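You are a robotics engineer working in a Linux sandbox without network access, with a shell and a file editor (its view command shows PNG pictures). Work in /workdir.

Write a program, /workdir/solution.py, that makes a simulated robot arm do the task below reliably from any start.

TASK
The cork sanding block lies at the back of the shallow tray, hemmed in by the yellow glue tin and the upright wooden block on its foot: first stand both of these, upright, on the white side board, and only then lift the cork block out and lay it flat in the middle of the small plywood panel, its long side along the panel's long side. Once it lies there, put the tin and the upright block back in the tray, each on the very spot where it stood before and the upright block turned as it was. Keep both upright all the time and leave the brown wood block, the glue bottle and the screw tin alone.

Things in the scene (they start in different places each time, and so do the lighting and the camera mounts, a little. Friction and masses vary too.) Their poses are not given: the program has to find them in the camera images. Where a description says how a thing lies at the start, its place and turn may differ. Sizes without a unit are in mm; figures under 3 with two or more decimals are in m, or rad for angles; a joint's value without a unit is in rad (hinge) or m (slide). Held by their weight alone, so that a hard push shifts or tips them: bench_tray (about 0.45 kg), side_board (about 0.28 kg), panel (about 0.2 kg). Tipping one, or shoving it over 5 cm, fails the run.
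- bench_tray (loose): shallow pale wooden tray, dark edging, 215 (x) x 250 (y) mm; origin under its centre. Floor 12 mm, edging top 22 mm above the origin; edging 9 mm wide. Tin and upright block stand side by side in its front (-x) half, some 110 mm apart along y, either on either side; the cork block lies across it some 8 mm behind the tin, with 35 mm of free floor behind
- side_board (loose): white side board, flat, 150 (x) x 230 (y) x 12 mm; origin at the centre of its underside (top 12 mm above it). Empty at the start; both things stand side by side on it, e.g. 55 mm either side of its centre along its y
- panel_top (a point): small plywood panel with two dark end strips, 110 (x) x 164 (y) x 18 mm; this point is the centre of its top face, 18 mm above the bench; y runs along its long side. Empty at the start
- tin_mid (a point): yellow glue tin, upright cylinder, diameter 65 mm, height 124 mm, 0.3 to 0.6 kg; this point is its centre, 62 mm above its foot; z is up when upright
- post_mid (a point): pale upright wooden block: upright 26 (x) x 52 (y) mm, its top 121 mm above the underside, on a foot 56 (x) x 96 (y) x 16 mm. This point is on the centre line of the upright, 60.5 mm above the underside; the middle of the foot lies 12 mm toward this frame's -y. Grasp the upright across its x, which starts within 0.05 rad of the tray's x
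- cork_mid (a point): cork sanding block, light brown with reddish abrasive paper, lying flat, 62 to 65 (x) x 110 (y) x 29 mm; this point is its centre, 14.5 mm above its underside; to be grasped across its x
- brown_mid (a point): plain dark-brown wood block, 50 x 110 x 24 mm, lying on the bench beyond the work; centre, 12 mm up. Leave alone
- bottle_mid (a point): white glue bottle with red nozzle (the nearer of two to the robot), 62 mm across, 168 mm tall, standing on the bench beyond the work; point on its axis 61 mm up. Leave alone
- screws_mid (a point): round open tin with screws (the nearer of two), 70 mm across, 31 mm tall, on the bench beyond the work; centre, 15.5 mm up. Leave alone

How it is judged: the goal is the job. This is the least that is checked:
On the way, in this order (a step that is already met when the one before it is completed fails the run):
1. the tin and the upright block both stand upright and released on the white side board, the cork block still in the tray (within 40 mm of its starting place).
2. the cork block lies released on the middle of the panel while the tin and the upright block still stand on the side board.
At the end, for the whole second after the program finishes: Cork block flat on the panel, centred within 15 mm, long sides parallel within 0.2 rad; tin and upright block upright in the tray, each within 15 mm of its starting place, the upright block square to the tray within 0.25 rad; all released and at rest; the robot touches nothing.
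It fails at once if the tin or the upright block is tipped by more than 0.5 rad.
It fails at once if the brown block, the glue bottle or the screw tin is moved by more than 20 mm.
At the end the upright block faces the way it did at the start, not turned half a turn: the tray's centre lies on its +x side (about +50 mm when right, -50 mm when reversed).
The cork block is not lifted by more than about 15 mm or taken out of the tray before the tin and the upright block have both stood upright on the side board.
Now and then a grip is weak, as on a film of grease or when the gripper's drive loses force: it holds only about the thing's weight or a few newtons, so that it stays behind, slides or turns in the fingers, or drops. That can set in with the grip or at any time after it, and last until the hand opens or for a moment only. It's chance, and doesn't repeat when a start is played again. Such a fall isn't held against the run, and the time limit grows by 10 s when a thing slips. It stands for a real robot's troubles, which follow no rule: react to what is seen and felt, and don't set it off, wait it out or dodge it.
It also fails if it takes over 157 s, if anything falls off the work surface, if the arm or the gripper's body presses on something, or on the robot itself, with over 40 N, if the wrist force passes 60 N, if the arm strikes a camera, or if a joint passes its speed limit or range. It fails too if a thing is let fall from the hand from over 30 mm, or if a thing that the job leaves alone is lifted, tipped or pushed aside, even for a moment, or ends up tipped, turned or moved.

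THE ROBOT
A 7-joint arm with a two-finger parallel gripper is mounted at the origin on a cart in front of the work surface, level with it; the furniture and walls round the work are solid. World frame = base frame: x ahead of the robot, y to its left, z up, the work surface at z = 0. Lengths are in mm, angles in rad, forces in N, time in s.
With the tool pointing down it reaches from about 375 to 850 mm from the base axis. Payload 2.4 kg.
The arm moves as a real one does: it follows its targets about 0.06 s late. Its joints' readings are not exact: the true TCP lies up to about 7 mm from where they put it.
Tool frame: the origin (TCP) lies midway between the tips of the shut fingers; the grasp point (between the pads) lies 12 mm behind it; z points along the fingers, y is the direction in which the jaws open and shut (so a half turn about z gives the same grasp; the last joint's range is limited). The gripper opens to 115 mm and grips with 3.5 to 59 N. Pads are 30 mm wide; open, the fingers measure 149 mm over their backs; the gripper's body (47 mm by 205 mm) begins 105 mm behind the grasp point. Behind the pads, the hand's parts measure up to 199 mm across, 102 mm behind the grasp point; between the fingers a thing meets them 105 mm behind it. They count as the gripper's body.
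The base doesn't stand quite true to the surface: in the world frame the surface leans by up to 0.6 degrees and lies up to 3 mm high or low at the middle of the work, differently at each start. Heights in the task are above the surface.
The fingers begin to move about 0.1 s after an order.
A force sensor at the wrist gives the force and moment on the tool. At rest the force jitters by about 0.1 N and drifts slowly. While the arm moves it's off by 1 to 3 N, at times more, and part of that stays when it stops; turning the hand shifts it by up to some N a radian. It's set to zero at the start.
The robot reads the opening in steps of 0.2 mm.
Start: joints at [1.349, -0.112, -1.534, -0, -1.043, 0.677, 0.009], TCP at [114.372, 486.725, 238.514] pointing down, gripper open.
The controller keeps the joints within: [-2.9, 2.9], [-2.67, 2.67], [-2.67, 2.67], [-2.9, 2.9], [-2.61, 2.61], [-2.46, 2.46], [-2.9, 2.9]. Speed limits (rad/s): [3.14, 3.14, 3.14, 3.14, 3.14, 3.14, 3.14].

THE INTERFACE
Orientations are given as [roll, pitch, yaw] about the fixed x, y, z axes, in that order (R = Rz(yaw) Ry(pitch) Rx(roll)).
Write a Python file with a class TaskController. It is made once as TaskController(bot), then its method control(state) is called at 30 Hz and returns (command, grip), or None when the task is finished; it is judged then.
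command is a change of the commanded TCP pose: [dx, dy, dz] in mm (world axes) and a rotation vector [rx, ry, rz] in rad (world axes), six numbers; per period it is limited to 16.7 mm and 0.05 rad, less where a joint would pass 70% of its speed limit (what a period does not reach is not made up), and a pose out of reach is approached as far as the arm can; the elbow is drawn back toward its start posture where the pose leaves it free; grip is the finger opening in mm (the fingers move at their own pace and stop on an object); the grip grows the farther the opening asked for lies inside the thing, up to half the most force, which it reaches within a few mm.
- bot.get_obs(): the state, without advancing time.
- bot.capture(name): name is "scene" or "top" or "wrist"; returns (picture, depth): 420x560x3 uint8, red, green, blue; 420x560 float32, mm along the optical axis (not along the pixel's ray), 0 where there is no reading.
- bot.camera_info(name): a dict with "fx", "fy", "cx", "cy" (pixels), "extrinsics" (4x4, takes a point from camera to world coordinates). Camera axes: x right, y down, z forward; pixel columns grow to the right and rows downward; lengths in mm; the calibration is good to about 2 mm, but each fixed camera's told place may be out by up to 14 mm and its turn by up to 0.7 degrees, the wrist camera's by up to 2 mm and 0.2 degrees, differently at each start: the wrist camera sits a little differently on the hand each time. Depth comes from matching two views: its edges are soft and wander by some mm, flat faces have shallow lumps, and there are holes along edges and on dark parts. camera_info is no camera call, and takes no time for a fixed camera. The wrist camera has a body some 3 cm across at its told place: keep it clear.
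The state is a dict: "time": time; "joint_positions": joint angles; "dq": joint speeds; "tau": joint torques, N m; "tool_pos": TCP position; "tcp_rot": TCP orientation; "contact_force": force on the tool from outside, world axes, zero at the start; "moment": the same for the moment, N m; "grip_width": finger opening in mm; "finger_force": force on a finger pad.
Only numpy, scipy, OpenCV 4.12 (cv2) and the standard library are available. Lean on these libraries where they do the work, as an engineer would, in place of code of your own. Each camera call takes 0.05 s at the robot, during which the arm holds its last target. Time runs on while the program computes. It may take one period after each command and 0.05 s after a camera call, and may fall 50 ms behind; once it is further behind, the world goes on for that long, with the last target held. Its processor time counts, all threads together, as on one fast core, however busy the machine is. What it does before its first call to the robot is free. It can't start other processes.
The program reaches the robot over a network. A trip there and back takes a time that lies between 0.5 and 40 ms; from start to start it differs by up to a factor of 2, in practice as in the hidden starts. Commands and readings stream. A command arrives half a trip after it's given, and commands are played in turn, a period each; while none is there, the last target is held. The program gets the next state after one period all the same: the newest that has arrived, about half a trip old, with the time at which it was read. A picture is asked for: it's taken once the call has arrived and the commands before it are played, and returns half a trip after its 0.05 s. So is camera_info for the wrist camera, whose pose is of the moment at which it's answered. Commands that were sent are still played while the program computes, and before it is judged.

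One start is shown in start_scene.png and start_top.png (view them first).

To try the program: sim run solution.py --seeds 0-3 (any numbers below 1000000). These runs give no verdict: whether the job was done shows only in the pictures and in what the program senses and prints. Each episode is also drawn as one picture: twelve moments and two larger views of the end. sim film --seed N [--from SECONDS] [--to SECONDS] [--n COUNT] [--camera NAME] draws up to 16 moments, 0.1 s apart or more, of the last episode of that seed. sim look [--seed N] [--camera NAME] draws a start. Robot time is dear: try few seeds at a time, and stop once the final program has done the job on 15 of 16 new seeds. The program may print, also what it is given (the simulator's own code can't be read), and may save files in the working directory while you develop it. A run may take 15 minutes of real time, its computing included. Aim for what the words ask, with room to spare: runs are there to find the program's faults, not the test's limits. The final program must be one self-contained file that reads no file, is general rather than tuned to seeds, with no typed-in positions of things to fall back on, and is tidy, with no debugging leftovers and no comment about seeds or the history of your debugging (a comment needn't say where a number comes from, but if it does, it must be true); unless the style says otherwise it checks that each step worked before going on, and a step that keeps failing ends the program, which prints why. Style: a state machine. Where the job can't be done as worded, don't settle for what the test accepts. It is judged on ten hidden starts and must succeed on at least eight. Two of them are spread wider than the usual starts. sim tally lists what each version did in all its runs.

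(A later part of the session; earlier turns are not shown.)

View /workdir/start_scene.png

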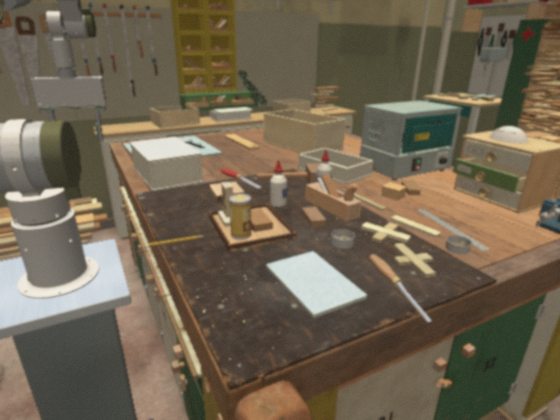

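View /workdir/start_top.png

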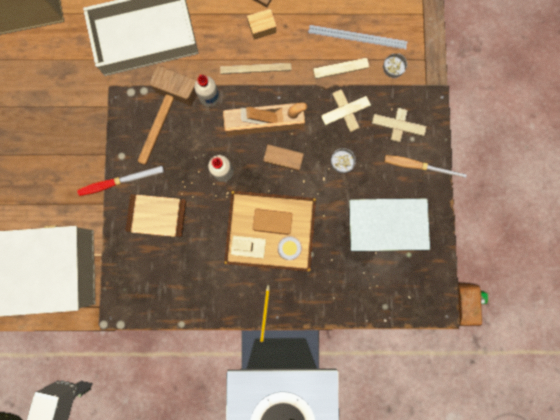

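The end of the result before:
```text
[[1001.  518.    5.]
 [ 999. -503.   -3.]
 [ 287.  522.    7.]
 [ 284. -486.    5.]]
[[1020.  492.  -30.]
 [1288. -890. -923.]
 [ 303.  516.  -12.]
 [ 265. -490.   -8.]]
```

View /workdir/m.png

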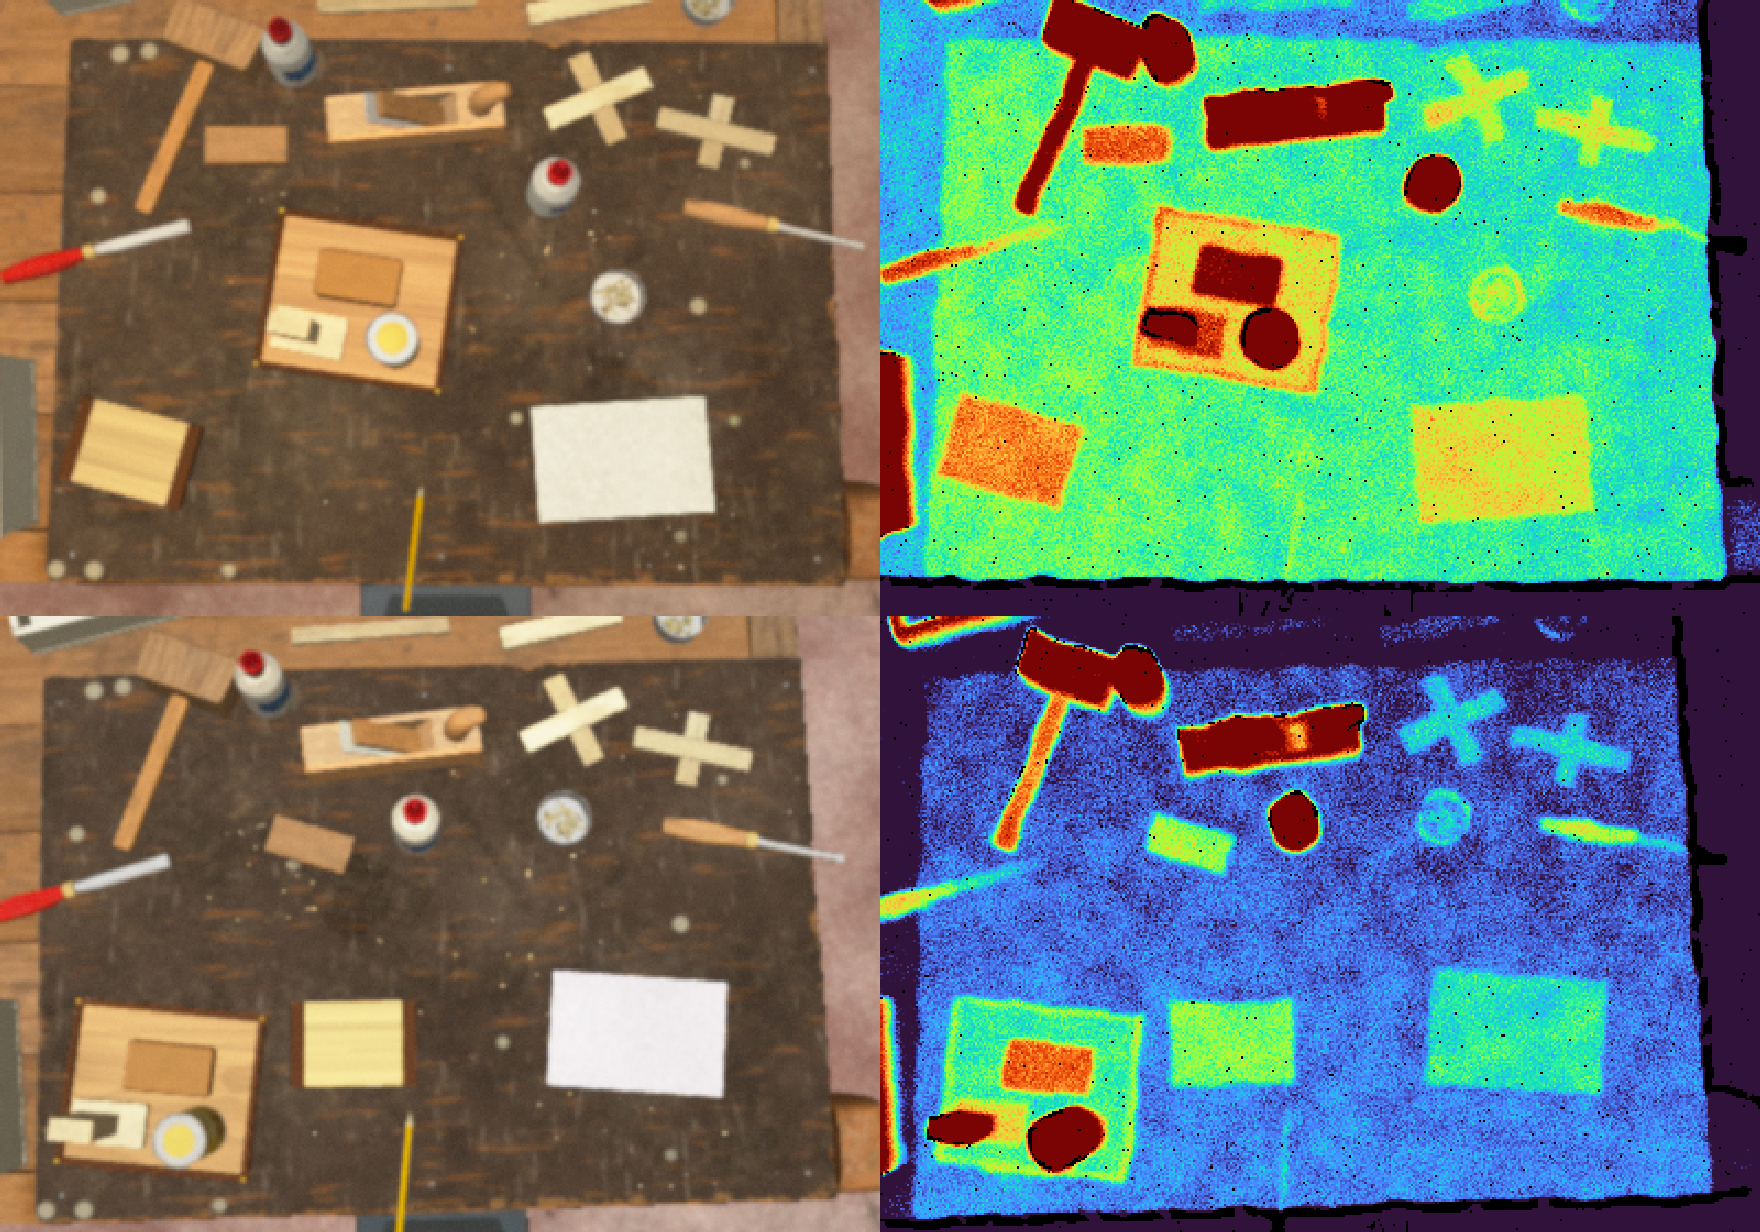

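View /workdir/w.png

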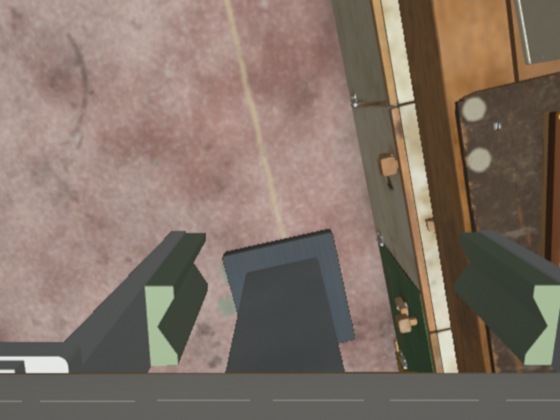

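```bash
cd /workdir; cat > coarse.py <<'E'
import numpy as np, cv2
def cloud(depth, info):
    v,u=np.mgrid[:depth.shape[0],:depth.shape[1]]
    P=np.stack([(u-info['cx'])/info['fx']*depth,(v-info['cy'])/info['fy']*depth,depth],-1)
    T=np.asarray(info['extrinsics']);return P@T[:3,:3].T+T[:3,3]
def plane(p):
    A=np.c_[p[:,:2],np.ones(len(p))]; c=np.array([0,0,np.median(p[:,2])])
    for tol in (15,10,7,5,4,4):
        k=np.abs(p[:,2]-A@c)<tol; c=np.linalg.lstsq(A[k],p[k,2],rcond=None)[0]
    return c
def rot(a): return np.array([[np.cos(a),-np.sin(a)],[np.sin(a),np.cos(a)]])
def survey(im,dep,ci):
    dep=cv2.medianBlur(dep,3)
    P=cloud(dep,ci)[dep>0]; C=im[dep>0]
    r=np.hypot(P[:,0],P[:,1])
    c=plane(P[(r>375)&(r<850)&(P[:,0]>300)&(abs(P[:,2])<50)][::5])
    h=P[:,2]-P[:,:2]@c[:2]-c[2]
    cell=4.;o=np.array([200,-640]);sh=(190,320)
    ij=np.round((P[:,:2]-o)/cell).astype(int);k=(ij>=0).all(1)&(ij<sh).all(1)
    H=np.full(sh,-1e3,np.float32);np.maximum.at(H,tuple(ij[k].T),h[k].astype(np.float32))
    out={}
    def match(m,size):
        best=(-9,)
        for a in np.arange(-.6,.61,.05):
            n=int(np.hypot(*size)/2/cell)+5
            g=np.stack(np.mgrid[-n:n+1,-n:n+1],-1)*cell@rot(a)
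            d=(abs(g)-np.array(size)/2).max(-1)
            ins=d<0;ring=(d>=0)&(d<16)
            K=(ins/ins.sum()-ring/ring.sum()).astype(np.float32)
            s=cv2.filter2D(m.astype(np.float32),-1,K,borderType=cv2.BORDER_CONSTANT)
            i=np.unravel_index(s.argmax(),sh)
            if s[i]>best[0]:best=(s[i],o+np.array(i)*cell,a)
        return best
    def clear(b,size):
        g=(np.stack(np.mgrid[:sh[0],:sh[1]],-1)*cell+o-b[1])@rot(b[2]);H[(abs(g)<np.array(size)/2+8).all(-1)]=0
    out['tray']=match((H>7)&(H<135),(215,250));clear(out['tray'],(215,250))
    out['board']=match((H>7)&(H<18),(150,230));clear(out['board'],(150,230))
    out['panel']=match((H>11)&(H<26),(110,164))
    return out,c
if __name__=='__main__':
    import pickle,time
    for k in range(12):
        d=pickle.load(open(f'data/p{k}.pkl','rb'));t=time.process_time()
        o,c=survey(*d['top'][0],d['top'][1]);print(k,{n:(round(float(v[0]),2),v[1].tolist(),round(float(v[2]),2)) for n,v in o.items()},c.round(3),round(time.process_time()-t,2))
E
python3 coarse.py
```

```text
0 {'tray': (0.71, [644.0, 128.0], -0.15), 'board': (0.86, [432.0, -220.0], 0.05), 'panel': (0.87, [444.0, 424.0], -0.3)} [-4.000e-03  7.000e-03  6.505e+00] 0.6
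1 {'tray': (0.73, [536.0, -228.0], 0.1), 'board': (0.9, [608.0, 92.0], -0.05), 'panel': (0.89, [536.0, 396.0], 0.0)} [-0.009  0.008  3.   ] 0.58
2 {'tray': (0.71, [432.0, 336.0], -0.1), 'board': (0.87, [504.0, -376.0], -0.15), 'panel': (0.89, [536.0, -60.0], -0.2)} [5.000e-03 1.100e-02 6.061e+00] 0.26
3 {'tray': (0.68, [440.0, -240.0], 0.05), 'board': (0.91, [656.0, 8.0], -0.1), 'panel': (0.91, [500.0, 272.0], 0.0)} [ 0.007 -0.005 -3.183] 0.56
4 {'tray': (0.68, [428.0, 372.0], -0.1), 'board': (0.91, [480.0, -252.0], -0.1), 'panel': (0.94, [480.0, 124.0], 0.0)} [-1.100e-02  2.000e-03 -5.394e+00] 0.55
5 {'tray': (0.73, [504.0, 16.0], -0.1), 'board': (0.9, [472.0, 388.0], -0.15), 'panel': (0.88, [484.0, -316.0], -0.1)} [-1.000e-03  8.000e-03 -9.638e+00] 0.56
6 {'tray': (0.76, [628.0, 16.0], -0.05), 'board': (0.87, [520.0, 396.0], -0.05), 'panel': (0.92, [476.0, -248.0], 0.2)} [-6.000e-03 -4.000e-03  5.896e+00] 0.56
7 {'tray': (0.72, [640.0, -36.0], -0.05), 'board': (0.9, [396.0, -336.0], 0.1), 'panel': (0.9, [432.0, 400.0], -0.1)} [ 1.200e-02  8.000e-03 -9.517e+00] 0.55
8 {'tray': (0.69, [440.0, 356.0], 0.1), 'board': (0.93, [512.0, 8.0], -0.05), 'panel': (0.91, [560.0, -336.0], -0.1)} [-0.004 -0.003  1.936] 0.55
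9 {'tray': (0.76, [652.0, 88.0], 0.15), 'board': (0.93, [400.0, 296.0], -0.1), 'panel': (0.91, [544.0, -184.0], -0.1)} [-5.000e-03 -5.000e-03  8.067e+00] 0.55
10 {'tray': (0.69, [520.0, 276.0], -0.15), 'board': (0.9, [584.0, -104.0], -0.1), 'panel': (0.92, [432.0, -400.0], 0.0)} [-0.004 -0.004 -2.997] 0.55
11 {'tray': (0.73, [644.0, 96.0], -0.1), 'board': (0.87, [528.0, -352.0], 0.1), 'panel': (0.88, [448.0, 252.0], -0.05)} [-0.008  0.015 -4.793] 0.55
```

```bash
cd /workdir; (sed '/^if __name__/,$d' coarse.py; cat <<'E'
import pickle,os
from scipy.spatial.transform import Rotation as Ro
class TaskController:
    def __init__(s,bot): s.bot=bot; s.g=s.run(); s.log=[]
    def control(s,st):
        s.st=st; s.log.append(st); return next(s.g,None)
    def move(s,p,yaw):
        d=np.array(p)-s.st['tool_pos']; r=(Ro.from_euler('xyz',[np.pi,0,yaw])*Ro.from_euler('xyz',s.st['tcp_rot']).inv()).as_rotvec()
        n=int(max(np.linalg.norm(d)/250,np.linalg.norm(r)/.7,.4)*30*1.5)
        u=np.linspace(0,1,n+1);u=np.diff(u*u*(3-2*u))
        for w in u: yield np.r_[d*w,r*w],115
        for i in range(10): yield np.zeros(6),115
        print(round(s.st['time'],1),(s.st['tool_pos']-p).round(1),s.st['tcp_rot'].round(3),round(yaw,3),s.st['joint_positions'].round(2),s.st['contact_force'].round(1))
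    def run(s):
        b=s.bot
        o,c=survey(*b.capture('top'),b.camera_info('top'))
        shots=[]
        yield from s.move([400,400,240],-np.pi/2)
        for n,off,z in (('tray',(0,0),240),('tray',(0,-50),240),('tray',(-50,55),175),('tray',(-50,-55),175),('tray',(-50,-55),240),('board',(0,-50),240),('panel',(0,-50),240),('panel',(0,-20),190)):
            _,p,a=o[n]
            yield from s.move(np.r_[p+rot(a)@off,z],a-np.pi/2)
            shots.append((n,b.capture('wrist'),b.camera_info('wrist'),s.st))
        k=len([f for f in os.listdir('data') if f.startswith('w')])
        pickle.dump((o,shots,s.log),open(f'data/w{k}.pkl','wb'))
E
) > probe2.py; sim run probe2.py --seeds 0-0;  sim run probe2.py --seeds 3-3
cat > v2.py <<'E'
import pickle,cv2,numpy as np,sys
from coarse import *
from scipy.spatial.transform import Rotation as Ro
for k in (0,1):
  o,shots,log=pickle.load(open(f'data/w{k}.pkl','rb'))
  t=[]
  for n,(im,dep),ci,st in shots:
    P=cloud(dep,ci)
    h=cv2.applyColorMap(np.clip((P[...,2]+10)*1.7,0,255).astype(np.uint8),cv2.COLORMAP_TURBO);h[dep==0]=0
    t.append(np.hstack([im[...,::-1],h]))
    R=Ro.from_euler('xyz',st['tcp_rot']).as_matrix();T=ci['extrinsics']
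    print((R.T@(T[:3,3]-st['tool_pos'])).round(2),Ro.from_matrix(R.T@T[:3,:3]).as_euler('xyz').round(4),dep[dep>0].min())
  cv2.imwrite(f'm{k}.png',np.vstack([np.hstack(t[i:i+2]) for i in range(0,8,2)]))
E
python3 v2.py
```

View /workdir/m0.png

```text
seed 0: ran (18.49 s, 0.27 s of it while the program computed)
  peaks (forces smoothed over 0.04 s; joint_speed as a share of its limit): {'wrist_N': 2.44, 'joint_speed': 0.23}
  printed:
    2.4 [0.5 1.6 3.1] [-3.141  0.008 -1.571] -1.571 [ 0.79  0.07 -1.36  0.01 -0.97  0.74 -0.78] [-1.5  0.4 -0.3]
    4.9 [-0.1  0.6 -0.2] [ 3.141e+00  1.000e-03 -1.720e+00] -1.721 [ 0.2   0.32 -1.1   0.   -0.86  0.86 -1.22] [-0.5  0.5 -0.1]
    5.9 [ 0.3 -1.   0.6] [-3.14  -0.    -1.722] -1.721 [ 0.13  0.28 -1.15 -0.   -0.88  0.84 -1.29] [-0.2  0.8 -0.1]
    7.1 [-0.7  0.5 -0.2] [ 3.141e+00 -1.000e-03 -1.719e+00] -1.721 [ 0.31  0.27 -1.28 -0.   -0.86  0.73 -1.11] [-0.3 -0.4  0.4]
    8.2 [ 0.6 -0.4 -0.6] [ 3.141e+00  2.000e-03 -1.723e+00] -1.721 [ 0.14  0.16 -1.4   0.   -0.9   0.68 -1.28] [-0.5  1.1  0. ]
    9.2 [0.1 0.7 1.5] [-3.14  -0.    -1.719] -1.721 [ 0.15  0.14 -1.29 -0.   -0.94  0.77 -1.28] [-0.5 -0.  -0. ]
    11.8 [-0.6 -0.5 -1.1] [ 3.140e+00 -1.000e-03 -1.521e+00] -1.521 [-0.55 -0.08 -1.51 -0.   -1.03  0.69 -2.17] [-1.2 -0.1 -0. ]
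    16.1 [ 0.3  0.1 -0.1] [-3.142  0.    -1.871] -1.871 [ 0.73  0.08 -1.35 -0.   -0.96  0.75 -0.54] [ 0.1  0.1 -0. ]
    17.1 [-0.2  0.5 -1.1] [ 3.141e+00 -1.000e-03 -1.870e+00] -1.871 [ 0.75  0.17 -1.36  0.   -0.91  0.7  -0.52] [0.5 0.2 0.7]
seed 0 drawn, picture: /workdir/pics/film_13_0.png
1 run
seed 3: ran (18.0 s, 0.28 s of it while the program computed)
  peaks (forces smoothed over 0.04 s; joint_speed as a share of its limit): {'wrist_N': 2.55, 'joint_speed': 0.22}
  printed:
    2.4 [0.4 1.6 3.1] [-3.141  0.008 -1.571] -1.571 [ 0.79  0.07 -1.36  0.01 -0.97  0.74 -0.78] [-0.4 -0.1 -0.2]
    6.6 [-0.1  0.3 -0.1] [ 3.141e+00  1.000e-03 -1.521e+00] -1.521 [-0.49 -0.12 -1.54  0.   -1.05  0.68 -2.12] [-0.3  0.2  0.2]
    7.6 [-0.4 -0.9 -0.5] [ 3.141  0.    -1.522] -1.521 [-0.58 -0.04 -1.47 -0.   -1.01  0.7  -2.2 ] [-0.2 -0.2 -0.1]
    8.8 [ 1.2 -0.4  2.6] [-3.137e+00 -3.000e-03 -1.520e+00] -1.521 [-0.44 -0.31 -1.81 -0.   -1.1   0.53 -2.07] [-0.5  0.5 -0.5]
    9.8 [-1.7  2.4 -4.4] [ 3.134  0.006 -1.519] -1.521 [-0.64 -0.12 -1.67 -0.   -1.02  0.58 -2.26] [-0.5 -0.2 -0.4]
    10.8 [ 0.9 -1.6  3.4] [-3.137 -0.004 -1.522] -1.521 [-0.65 -0.14 -1.55 -0.   -1.06  0.67 -2.26] [-0.8  0.5 -0.8]
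    13.4 [-0.2  0.1 -1.5] [ 3.140e+00  1.000e-03 -1.671e+00] -1.671 [-0.06  0.31 -1.11  0.   -0.86  0.85 -1.53] [-0.  -0.5 -0.4]
    15.6 [-0.2  0.9  0.7] [-3.141e+00  1.000e-03 -1.570e+00] -1.571 [ 0.43  0.02 -1.41  0.   -0.99  0.72 -1.14] [ 0.2 -0.1 -0.2]
    16.6 [ 0.1 -0.9 -1.3] [ 3.141e+00 -3.000e-03 -1.571e+00] -1.571 [ 0.47  0.06 -1.47 -0.   -0.95  0.66 -1.1 ] [-0.4 -0.1  0. ]
seed 3 drawn, picture: /workdir/pics/film_14_3.png
1 run
[ -70.01   23.8  -192.31] [-2.2800e-01  5.0000e-04 -1.5707e+00] 68.03321
[ -69.75   23.84 -192.1 ] [-2.2830e-01 -2.0000e-04 -1.5704e+00] 67.81197
[ -70.92   24.31 -191.95] [-2.2750e-01 -3.0000e-04 -1.5721e+00] 67.48701
[ -69.54   23.83 -192.02] [-2.2870e-01 -4.0000e-04 -1.5701e+00] 67.833145
[ -70.2    24.06 -191.78] [-2.2810e-01 -9.0000e-04 -1.5711e+00] 67.514565
[ -70.19   23.95 -192.15] [-2.2790e-01 -2.0000e-04 -1.5711e+00] 67.3123
[ -70.25   24.06 -192.16] [-2.2790e-01 -2.0000e-04 -1.5711e+00] 67.444664
[ -70.35   24.11 -192.54] [-2.2730e-01  1.0000e-04 -1.5713e+00] 67.750046
[ -70.23   24.   -192.12] [-2.2790e-01 -2.0000e-04 -1.5711e+00] 65.93682
[ -70.12   24.03 -192.14] [-2.2810e-01 -1.0000e-04 -1.5709e+00] 65.80406
[ -70.05   24.01 -192.18] [-2.2840e-01  2.0000e-04 -1.5708e+00] 66.00149
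[ -70.     23.79 -192.87] [-2.293e-01  1.500e-03 -1.571e+00] 66.221596
[ -70.25   23.86 -192.25] [-2.2800e-01  4.0000e-04 -1.5712e+00] 65.8583
[ -70.37   23.93 -192.25] [-2.2790e-01  3.0000e-04 -1.5713e+00] 66.04144
[ -70.3    24.07 -192.19] [-2.2790e-01 -1.0000e-04 -1.5712e+00] 65.957184
[ -70.36   24.13 -192.31] [-2.2780e-01 -1.0000e-04 -1.5713e+00] 65.65341
```

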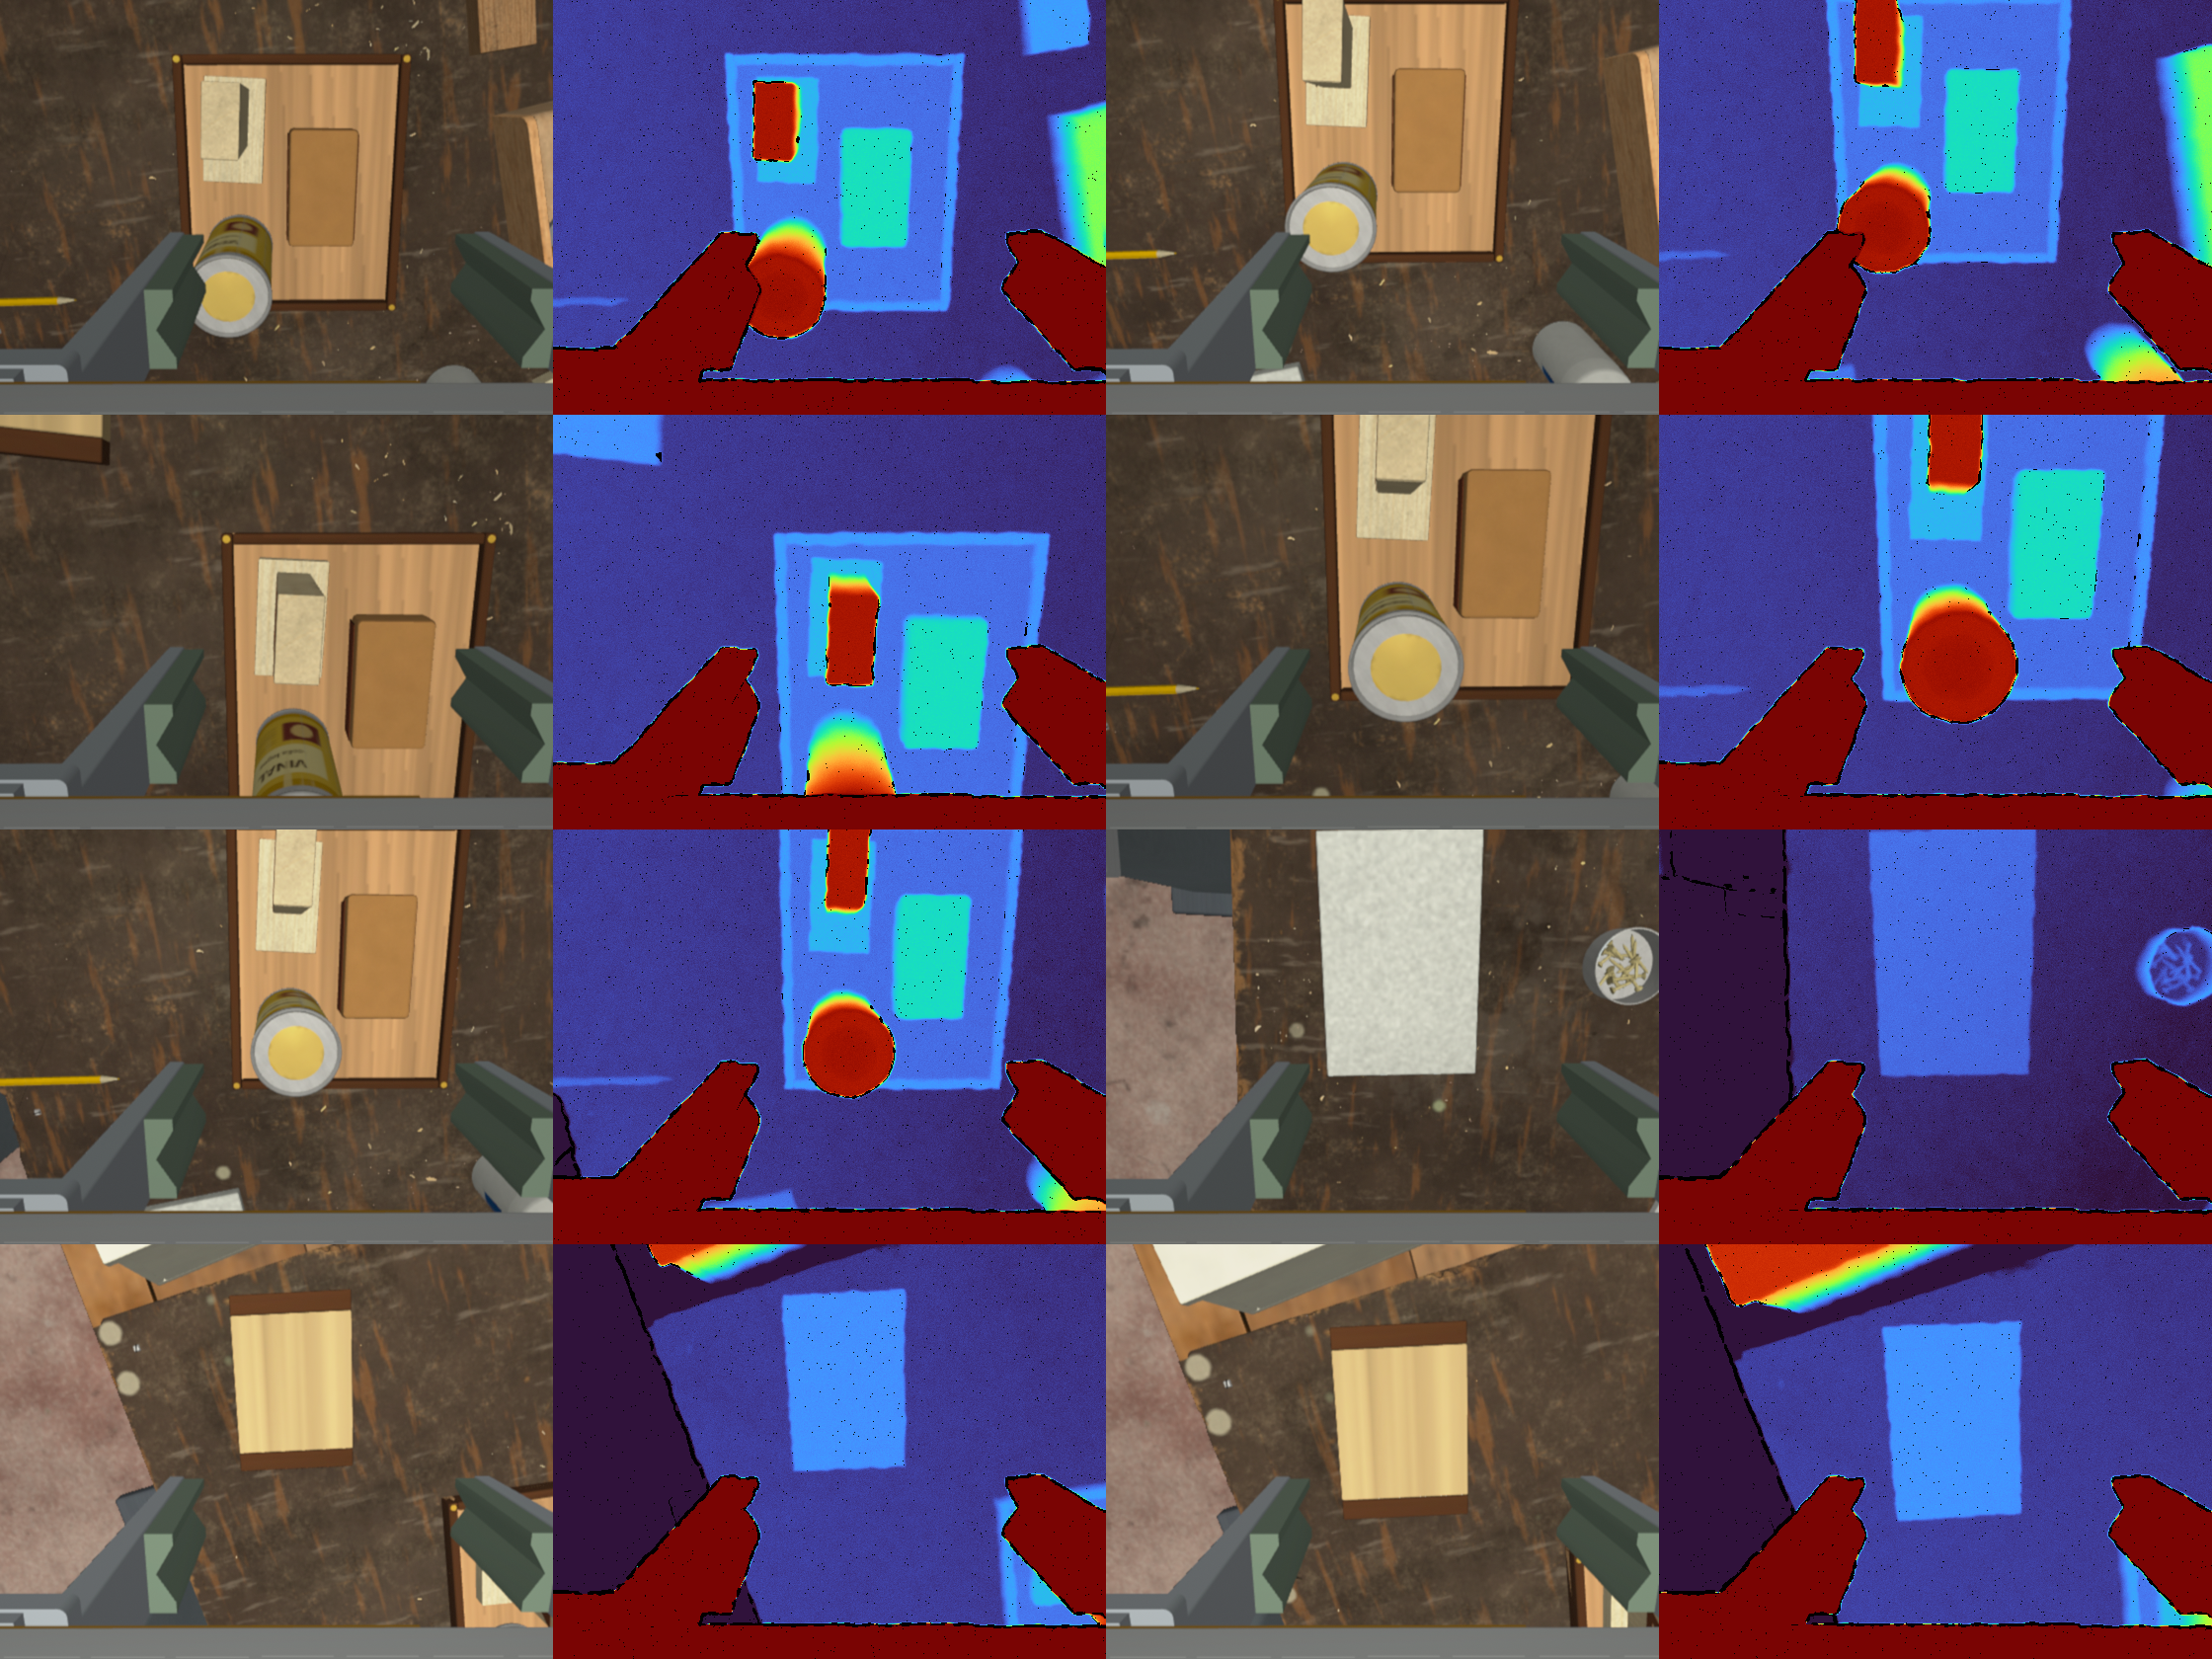

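```bash
cd /workdir; python3 -c "import matplotlib; print(matplotlib.__version__)"; cat > v3.py <<'E'
import pickle,numpy as np
np.set_printoptions(suppress=True,linewidth=200)
o,shots,log=pickle.load(open('data/w1.pkl','rb'))
for s in log:
    if 7.5<s['time']<11.2 : print(round(s['time'],3),s['tool_pos'].round(1),s['tcp_rot'].round(3),s['contact_force'].round(1),s['joint_positions'].round(3))
E
python3 v3.py
```

View /workdir/pics/film_14_3.png

```text
7.533 [ 437.9 -290.6  239.2] [ 3.14   0.001 -1.522] [ 0.   0.1 -0.8] [-0.577 -0.039 -1.468 -0.    -1.013  0.702 -2.197]
7.567 [ 438.2 -290.6  239.3] [ 3.14   0.    -1.522] [ 0.4  0.1 -0.7] [-0.577 -0.039 -1.468 -0.    -1.013  0.702 -2.197]
7.6 [ 438.1 -290.8  239.5] [ 3.141  0.    -1.522] [-0.2 -0.2 -0.1] [-0.577 -0.04  -1.467 -0.001 -1.013  0.702 -2.197]
7.7 [ 438.1 -290.7  239.3] [ 3.14   0.    -1.522] [-0.   0.1 -0.5] [-0.577 -0.039 -1.468 -0.    -1.013  0.702 -2.197]
7.733 [ 438.  -290.6  239.3] [ 3.14   0.001 -1.522] [-0.2  0.1 -0.4] [-0.577 -0.039 -1.468 -0.    -1.013  0.702 -2.197]
7.767 [ 438.  -290.9  239.4] [ 3.141  0.    -1.522] [ 0.1 -0.4 -0.3] [-0.577 -0.04  -1.468 -0.001 -1.013  0.702 -2.197]
7.8 [ 437.8 -290.9  239.3] [-3.141 -0.002 -1.524] [ 0.2 -2.7  0.5] [-0.577 -0.043 -1.471 -0.001 -1.012  0.7   -2.195]
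7.833 [ 437.2 -289.3  238.6] [-3.139 -0.003 -1.524] [ 0.1 -2.4  0.8] [-0.575 -0.05  -1.479 -0.001 -1.013  0.696 -2.192]
7.867 [ 436.4 -286.3  237. ] [-3.138 -0.004 -1.524] [ 0.5 -2.3  1.3] [-0.571 -0.058 -1.49  -0.001 -1.015  0.69  -2.189]
7.9 [ 434.4 -282.   234.6] [-3.137 -0.004 -1.524] [-0.1 -1.2  1.6] [-0.567 -0.069 -1.504 -0.001 -1.018  0.683 -2.185]
7.933 [ 431.5 -277.1  231.6] [-3.138 -0.003 -1.524] [-0.8  0.   0.8] [-0.562 -0.081 -1.521 -0.001 -1.023  0.675 -2.18 ]
7.967 [ 428.4 -271.9  228.4] [-3.139 -0.003 -1.524] [-0.7 -0.7  0.2] [-0.556 -0.095 -1.539 -0.001 -1.027  0.666 -2.174]
8.0 [ 425.4 -266.3  225.1] [-3.139 -0.003 -1.523] [-0.7 -0.9 -0. ] [-0.55  -0.11  -1.559 -0.001 -1.032  0.657 -2.168]
8.033 [ 422.4 -260.2  221.6] [-3.139 -0.003 -1.523] [-0.3 -0.9 -0.1] [-0.543 -0.126 -1.579 -0.001 -1.037  0.647 -2.161]
8.067 [ 419.2 -253.9  217.9] [-3.138 -0.003 -1.523] [ 0.4 -0.2 -0. ] [-0.535 -0.143 -1.601 -0.001 -1.043  0.637 -2.154]
8.1 [ 415.8 -247.5  214.1] [-3.138 -0.003 -1.523] [ 0.1 -0.3  0. ] [-0.527 -0.16  -1.622 -0.001 -1.048  0.626 -2.146]
8.133 [ 412.3 -240.9  210.2] [-3.138 -0.003 -1.522] [-0.8 -1.2 -0.3] [-0.519 -0.177 -1.644 -0.001 -1.054  0.616 -2.138]
8.167 [ 408.9 -234.4  206.2] [-3.138 -0.003 -1.522] [-0.5 -0.5 -0.5] [-0.511 -0.194 -1.666 -0.    -1.059  0.606 -2.13 ]
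8.2 [ 405.5 -227.9  202.4] [-3.138 -0.003 -1.522] [-1.6 -0.5 -0.7] [-0.502 -0.21  -1.687 -0.    -1.064  0.596 -2.122]
8.233 [ 402.1 -221.6  198.6] [-3.138 -0.003 -1.521] [-1.2  0.7 -0. ] [-0.494 -0.226 -1.707 -0.    -1.07   0.586 -2.114]
8.267 [ 399.  -215.6  195. ] [-3.138 -0.003 -1.521] [-1.3  0.8  0.3] [-0.485 -0.242 -1.727 -0.    -1.074  0.577 -2.106]
8.3 [ 396.  -209.9  191.6] [-3.138 -0.003 -1.521] [-1.4  0.8  0.8] [-0.477 -0.256 -1.745 -0.    -1.079  0.569 -2.098]
8.333 [ 393.2 -204.7  188.4] [-3.138 -0.003 -1.52 ] [-0.2  0.4 -0.6] [-0.47  -0.27  -1.761 -0.    -1.083  0.562 -2.091]
8.367 [ 390.7 -200.   185.6] [-3.138 -0.003 -1.52 ] [-0.9  0.2 -0.1] [-0.463 -0.281 -1.776 -0.    -1.087  0.555 -2.084]
8.4 [ 388.6 -195.9  183.2] [-3.138 -0.002 -1.52 ] [-1.1 -0.6 -0.3] [-0.457 -0.292 -1.789 -0.    -1.09   0.549 -2.078]
8.433 [ 386.8 -192.6  181.2] [-3.138 -0.002 -1.519] [-0.6  0.4 -0.3] [-0.452 -0.3   -1.799 -0.    -1.093  0.545 -2.074]
8.467 [ 385.5 -190.1  179.7] [-3.138 -0.002 -1.519] [-0.6  0.9 -0.6] [-0.448 -0.306 -1.807 -0.    -1.095  0.541 -2.07 ]
8.5 [ 384.7 -188.4  178.6] [-3.138 -0.002 -1.519] [-0.8  0.9 -0.8] [-0.445 -0.31  -1.812 -0.    -1.097  0.539 -2.068]
8.533 [ 384.3 -187.7  178. ] [-3.138 -0.002 -1.519] [-0.7  0.9 -1. ] [-0.444 -0.312 -1.814 -0.    -1.098  0.537 -2.066]
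8.567 [ 384.5 -187.9  177.7] [-3.137 -0.003 -1.52 ] [-0.2  0.4 -0.9] [-0.444 -0.311 -1.814 -0.    -1.098  0.536 -2.066]
8.6 [ 384.9 -188.4  177.6] [-3.136 -0.004 -1.52 ] [ 0.4 -0.4 -0.7] [-0.444 -0.311 -1.814 -0.001 -1.097  0.535 -2.066]
8.633 [ 384.9 -188.4  177.7] [-3.136 -0.004 -1.52 ] [-0.4 -0.1 -0.8] [-0.444 -0.311 -1.814 -0.001 -1.098  0.535 -2.066]
8.667 [ 385.1 -188.2  177.9] [-3.136 -0.004 -1.52 ] [-0.2  0.5 -0. ] [-0.444 -0.311 -1.814 -0.    -1.098  0.535 -2.065]
8.7 [ 385.1 -188.3  177.9] [-3.136 -0.004 -1.52 ] [ 0.1  0.1 -0.2] [-0.444 -0.311 -1.814 -0.    -1.098  0.534 -2.065]
8.733 [ 384.8 -188.4  177.7] [-3.136 -0.004 -1.521] [-0.4 -0.  -0.7] [-0.444 -0.311 -1.814 -0.001 -1.098  0.534 -2.065]
8.767 [ 384.6 -188.2  177.6] [-3.137 -0.003 -1.521] [-0.6  0.2 -0.8] [-0.444 -0.311 -1.814 -0.001 -1.098  0.534 -2.065]
8.8 [ 384.6 -188.   177.6] [-3.137 -0.003 -1.52 ] [-0.5  0.5 -0.5] [-0.444 -0.311 -1.814 -0.    -1.099  0.534 -2.065]
8.9 [ 384.5 -188.1  177.4] [-3.137 -0.003 -1.521] [-0.2 -0.2 -0.5] [-0.444 -0.311 -1.814 -0.001 -1.099  0.534 -2.065]
8.933 [ 384.3 -187.9  177.2] [-3.137 -0.003 -1.52 ] [-0.3  0.2 -0.4] [-0.444 -0.311 -1.814 -0.    -1.099  0.534 -2.065]
8.967 [ 384.3 -187.9  176.8] [-3.138 -0.002 -1.519] [ 0.1  0.5 -0.2] [-0.444 -0.309 -1.814 -0.    -1.099  0.534 -2.067]
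9.0 [ 384.1 -188.5  175.9] [-3.139 -0.001 -1.515] [1.6 2.  0.4] [-0.447 -0.306 -1.813  0.001 -1.099  0.534 -2.073]
9.033 [ 382.7 -190.9  174.5] [ 3.14   0.002 -1.513] [-0.1  3.7 -0.7] [-0.453 -0.301 -1.812  0.001 -1.099  0.534 -2.081]
9.067 [ 382.  -195.8  173.1] [ 3.137  0.002 -1.513] [-0.7  2.5 -1.3] [-0.464 -0.292 -1.808  0.    -1.096  0.535 -2.092]
9.1 [ 382.4 -202.3  172.3] [ 3.137  0.002 -1.514] [ 0.7  1.1 -1.3] [-0.476 -0.282 -1.801 -0.    -1.091  0.536 -2.104]
9.133 [ 383.2 -209.5  172.1] [ 3.138  0.002 -1.514] [-0.1  1.  -1.7] [-0.49  -0.271 -1.793 -0.    -1.086  0.538 -2.118]
9.167 [ 383.9 -217.4  172.1] [ 3.138  0.002 -1.514] [0.7 1.2 0.9] [-0.505 -0.258 -1.783 -0.    -1.08   0.541 -2.133]
9.2 [ 384.3 -225.9  171.8] [ 3.138  0.002 -1.515] [0.  0.4 0.3] [-0.521 -0.244 -1.773 -0.    -1.074  0.544 -2.148]
9.233 [ 384.6 -234.6  171.5] [ 3.137  0.002 -1.515] [-0.   0.5 -0.7] [-0.537 -0.23  -1.762 -0.001 -1.067  0.547 -2.164]
9.267 [ 384.9 -243.2  171. ] [ 3.137  0.003 -1.516] [-0.9  0.4 -0.6] [-0.553 -0.215 -1.751 -0.001 -1.061  0.551 -2.179]
9.3 [ 385.1 -251.8  170.5] [ 3.136  0.003 -1.517] [-0.6 -1.   0.6] [-0.569 -0.2   -1.739 -0.001 -1.055  0.554 -2.194]
9.333 [ 385.4 -260.2  170.1] [ 3.135  0.004 -1.517] [-0.9 -1.7 -0.5] [-0.584 -0.185 -1.728 -0.001 -1.048  0.558 -2.208]
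9.367 [ 385.7 -268.1  169.7] [ 3.135  0.004 -1.518] [-0.9 -0.6 -0.3] [-0.597 -0.17  -1.716 -0.001 -1.042  0.561 -2.221]
9.4 [ 385.9 -275.3  169.2] [ 3.134  0.005 -1.519] [-0.6 -1.1  0.1] [-0.61  -0.157 -1.706 -0.001 -1.037  0.565 -2.233]
9.433 [ 386.2 -281.7  168.8] [ 3.134  0.005 -1.519] [-1.2 -1.1 -0.2] [-0.62  -0.145 -1.697 -0.001 -1.032  0.567 -2.243]
9.467 [ 386.3 -287.   168.5] [ 3.133  0.005 -1.52 ] [-0.2 -2.   0.1] [-0.629 -0.135 -1.689 -0.001 -1.028  0.57  -2.251]
9.5 [ 386.3 -291.1  168.2] [ 3.133  0.006 -1.52 ] [ 0.4 -2.4  0.2] [-0.636 -0.127 -1.682 -0.001 -1.024  0.573 -2.257]
9.533 [ 386.3 -293.8  168.3] [ 3.133  0.006 -1.521] [-0.5 -1.9 -0.1] [-0.64  -0.122 -1.678 -0.001 -1.022  0.575 -2.261]
9.567 [ 386.4 -295.1  168.6] [ 3.133  0.006 -1.521] [-0.1 -2.1 -0.4] [-0.642 -0.12  -1.676 -0.001 -1.021  0.576 -2.263]
9.6 [ 386.6 -294.9  169.3] [ 3.133  0.006 -1.52 ] [-0.5 -0.6 -0.3] [-0.642 -0.121 -1.675 -0.001 -1.021  0.577 -2.264]
9.633 [ 386.8 -294.4  170.1] [ 3.133  0.006 -1.519] [-0.8  1.   0.3] [-0.641 -0.121 -1.674 -0.    -1.021  0.578 -2.264]
9.667 [ 387.3 -294.7  170.4] [ 3.134  0.006 -1.519] [0.5 0.3 0.5] [-0.641 -0.121 -1.673 -0.    -1.021  0.578 -2.264]
9.7 [ 387.1 -295.2  170.2] [ 3.134  0.005 -1.519] [-0.3 -0.9 -0.2] [-0.642 -0.121 -1.673 -0.001 -1.02   0.578 -2.264]
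9.733 [ 386.7 -295.1  169.9] [ 3.133  0.006 -1.519] [-0.7 -0.8 -0.6] [-0.642 -0.121 -1.674 -0.001 -1.021  0.578 -2.264]
9.767 [ 386.8 -294.6  169.9] [ 3.133  0.007 -1.519] [-0.3  0.4 -0.4] [-0.642 -0.121 -1.674 -0.    -1.021  0.579 -2.264]
9.8 [ 387.1 -294.5  170.2] [ 3.134  0.006 -1.519] [ 0.   0.6 -0.4] [-0.641 -0.121 -1.674 -0.    -1.021  0.579 -2.264]
9.833 [ 387.1 -295.   170.6] [ 3.134  0.006 -1.519] [-0.5 -0.2 -0.4] [-0.642 -0.122 -1.673 -0.001 -1.02   0.579 -2.264]
9.933 [ 388.  -295.3  171.7] [ 3.136  0.004 -1.519] [-0.3 -0.   0.1] [-0.641 -0.123 -1.673 -0.    -1.02   0.579 -2.264]
9.967 [ 387.9 -295.5  172.1] [ 3.136  0.004 -1.519] [-0.1 -0.4 -0.7] [-0.642 -0.123 -1.672 -0.    -1.02   0.579 -2.264]
10.0 [ 387.6 -295.5  172.6] [ 3.136  0.004 -1.519] [-0.6 -0.3 -1.4] [-0.642 -0.124 -1.672 -0.001 -1.02   0.581 -2.264]
10.033 [ 387.6 -295.3  173.7] [ 3.136  0.004 -1.519] [-0.8  0.8 -2.3] [-0.642 -0.124 -1.67  -0.    -1.02   0.583 -2.264]
10.067 [ 387.9 -295.5  176.1] [ 3.136  0.004 -1.519] [-0.3  1.2 -2.4] [-0.642 -0.125 -1.666 -0.    -1.02   0.587 -2.264]
10.1 [ 388.4 -296.1  179.9] [ 3.138  0.003 -1.519] [ 0.3  0.4 -1.9] [-0.642 -0.127 -1.66  -0.    -1.021  0.591 -2.264]
10.133 [ 388.8 -296.8  184.8] [ 3.139  0.002 -1.52 ] [-0.7 -0.1 -1.2] [-0.642 -0.129 -1.653 -0.    -1.024  0.597 -2.264]
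10.167 [ 389.1 -297.2  190.4] [ 3.14  0.   -1.52] [-0.6  0.4 -1.3] [-0.643 -0.131 -1.644 -0.    -1.027  0.603 -2.265]
10.2 [ 389.5 -297.5  196.5] [-3.141 -0.001 -1.52 ] [-0.6  0.2 -0.3] [-0.643 -0.134 -1.634 -0.    -1.03   0.61  -2.265]
10.233 [ 389.7 -297.9  202.7] [-3.14  -0.002 -1.52 ] [-0.  -1.2 -0.4] [-0.643 -0.136 -1.624 -0.    -1.033  0.618 -2.265]
10.267 [ 389.9 -298.3  209. ] [-3.139 -0.003 -1.521] [ 0.5 -0.9  0.1] [-0.644 -0.138 -1.614 -0.001 -1.037  0.625 -2.265]
10.3 [ 390.1 -298.7  215.1] [-3.138 -0.004 -1.521] [-0.9 -0.8  0.5] [-0.644 -0.14  -1.603 -0.001 -1.04   0.633 -2.265]
10.333 [ 390.3 -298.9  221. ] [-3.137 -0.004 -1.521] [-0.9 -1.   0.2] [-0.644 -0.141 -1.593 -0.001 -1.043  0.64  -2.265]
10.367 [ 390.4 -299.2  226.5] [-3.136 -0.005 -1.521] [-1.5  0.7 -0.3] [-0.644 -0.142 -1.584 -0.001 -1.045  0.648 -2.265]
10.4 [ 390.5 -299.4  231.6] [-3.136 -0.006 -1.521] [-0.4  0.6 -0.2] [-0.645 -0.143 -1.575 -0.001 -1.048  0.654 -2.265]
10.433 [ 390.6 -299.6  235.9] [-3.135 -0.006 -1.522] [-1.5 -0.4 -0. ] [-0.645 -0.144 -1.567 -0.001 -1.05   0.66  -2.265]
10.467 [ 390.7 -299.8  239.6] [-3.135 -0.007 -1.522] [-0.8 -0.1  0.2] [-0.645 -0.144 -1.56  -0.001 -1.052  0.665 -2.265]
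10.5 [ 390.7 -300.   242.3] [-3.134 -0.007 -1.522] [-1.  -0.1  1.4] [-0.645 -0.144 -1.555 -0.001 -1.053  0.668 -2.265]
10.533 [ 390.8 -300.1  244. ] [-3.134 -0.007 -1.522] [-0.2  0.1  1. ] [-0.645 -0.144 -1.552 -0.001 -1.053  0.671 -2.265]
10.567 [ 390.8 -300.1  244.5] [-3.134 -0.007 -1.522] [-0.1  0.   0.6] [-0.645 -0.144 -1.551 -0.001 -1.054  0.671 -2.265]
10.6 [ 390.5 -299.8  244.2] [-3.135 -0.006 -1.522] [-0.1 -0.4 -0.1] [-0.645 -0.144 -1.551 -0.001 -1.054  0.671 -2.265]
10.633 [ 389.9 -299.3  243.4] [-3.137 -0.005 -1.522] [-0.7 -0.  -1.3] [-0.645 -0.144 -1.552 -0.    -1.055  0.672 -2.265]
10.667 [ 389.6 -299.   243.1] [-3.138 -0.004 -1.522] [-0.4  0.  -1.5] [-0.645 -0.143 -1.552 -0.    -1.055  0.672 -2.265]
10.7 [ 389.7 -299.2  243.5] [-3.137 -0.004 -1.522] [-0.3 -0.1 -1. ] [-0.645 -0.144 -1.552 -0.001 -1.055  0.672 -2.265]
10.733 [ 390.  -299.5  244. ] [-3.136 -0.005 -1.522] [ 0.3 -0.2 -0.4] [-0.645 -0.144 -1.551 -0.001 -1.055  0.672 -2.265]
10.767 [ 390.2 -299.6  244.2] [-3.136 -0.006 -1.522] [ 0.2 -0.4  0.2] [-0.645 -0.144 -1.551 -0.001 -1.055  0.672 -2.265]
10.8 [ 389.9 -299.3  243.9] [-3.136 -0.005 -1.522] [-0.4 -0.  -0.2] [-0.645 -0.144 -1.551 -0.    -1.055  0.672 -2.265]
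10.833 [ 389.7 -299.   243.4] [-3.137 -0.004 -1.522] [-0.8  0.5 -0.8] [-0.645 -0.144 -1.552 -0.    -1.055  0.672 -2.265]
10.933 [ 390.2 -299.2  244. ] [-3.136 -0.005 -1.522] [-0.3 -0.   0.3] [-0.645 -0.144 -1.551  0.    -1.055  0.672 -2.265]
10.967 [ 390.2 -299.3  244. ] [-3.136 -0.005 -1.522] [-0.3 -0.1  0.1] [-0.645 -0.144 -1.551  0.    -1.055  0.672 -2.265]
11.0 [ 390.1 -299.1  243.8] [-3.136 -0.004 -1.522] [ 0.1 -0.2 -0.3] [-0.645 -0.144 -1.551  0.    -1.055  0.672 -2.265]
11.033 [ 389.9 -298.9  243.5] [-3.137 -0.004 -1.524] [-0.5  0.  -0.8] [-0.645 -0.144 -1.552  0.    -1.055  0.672 -2.263]
11.067 [ 389.9 -298.8  243.4] [-3.137 -0.004 -1.526] [-1.1 -0.7 -1. ] [-0.645 -0.144 -1.552 -0.    -1.055  0.672 -2.26 ]
11.1 [ 390.8 -298.1  243.7] [-3.137 -0.005 -1.528] [-0.9 -1.1 -0.6] [-0.642 -0.144 -1.551 -0.001 -1.055  0.672 -2.256]
11.133 [ 392.2 -296.5  243.9] [-3.136 -0.005 -1.529] [-0.5 -0.6 -0.3] [-0.638 -0.144 -1.551 -0.    -1.055  0.672 -2.25 ]
11.167 [ 393.9 -294.2  243.7] [-3.136 -0.004 -1.53 ] [-0.6 -0.2 -0.2] [-0.633 -0.143 -1.551 -0.    -1.055  0.672 -2.244]
Traceback (most recent call last):
  File "<string>", line 1, in <module>
    import matplotlib; print(matplotlib.__version__)
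    ^^^^^^^^^^^^^^^^^
ModuleNotFoundError: No module named 'matplotlib'
```

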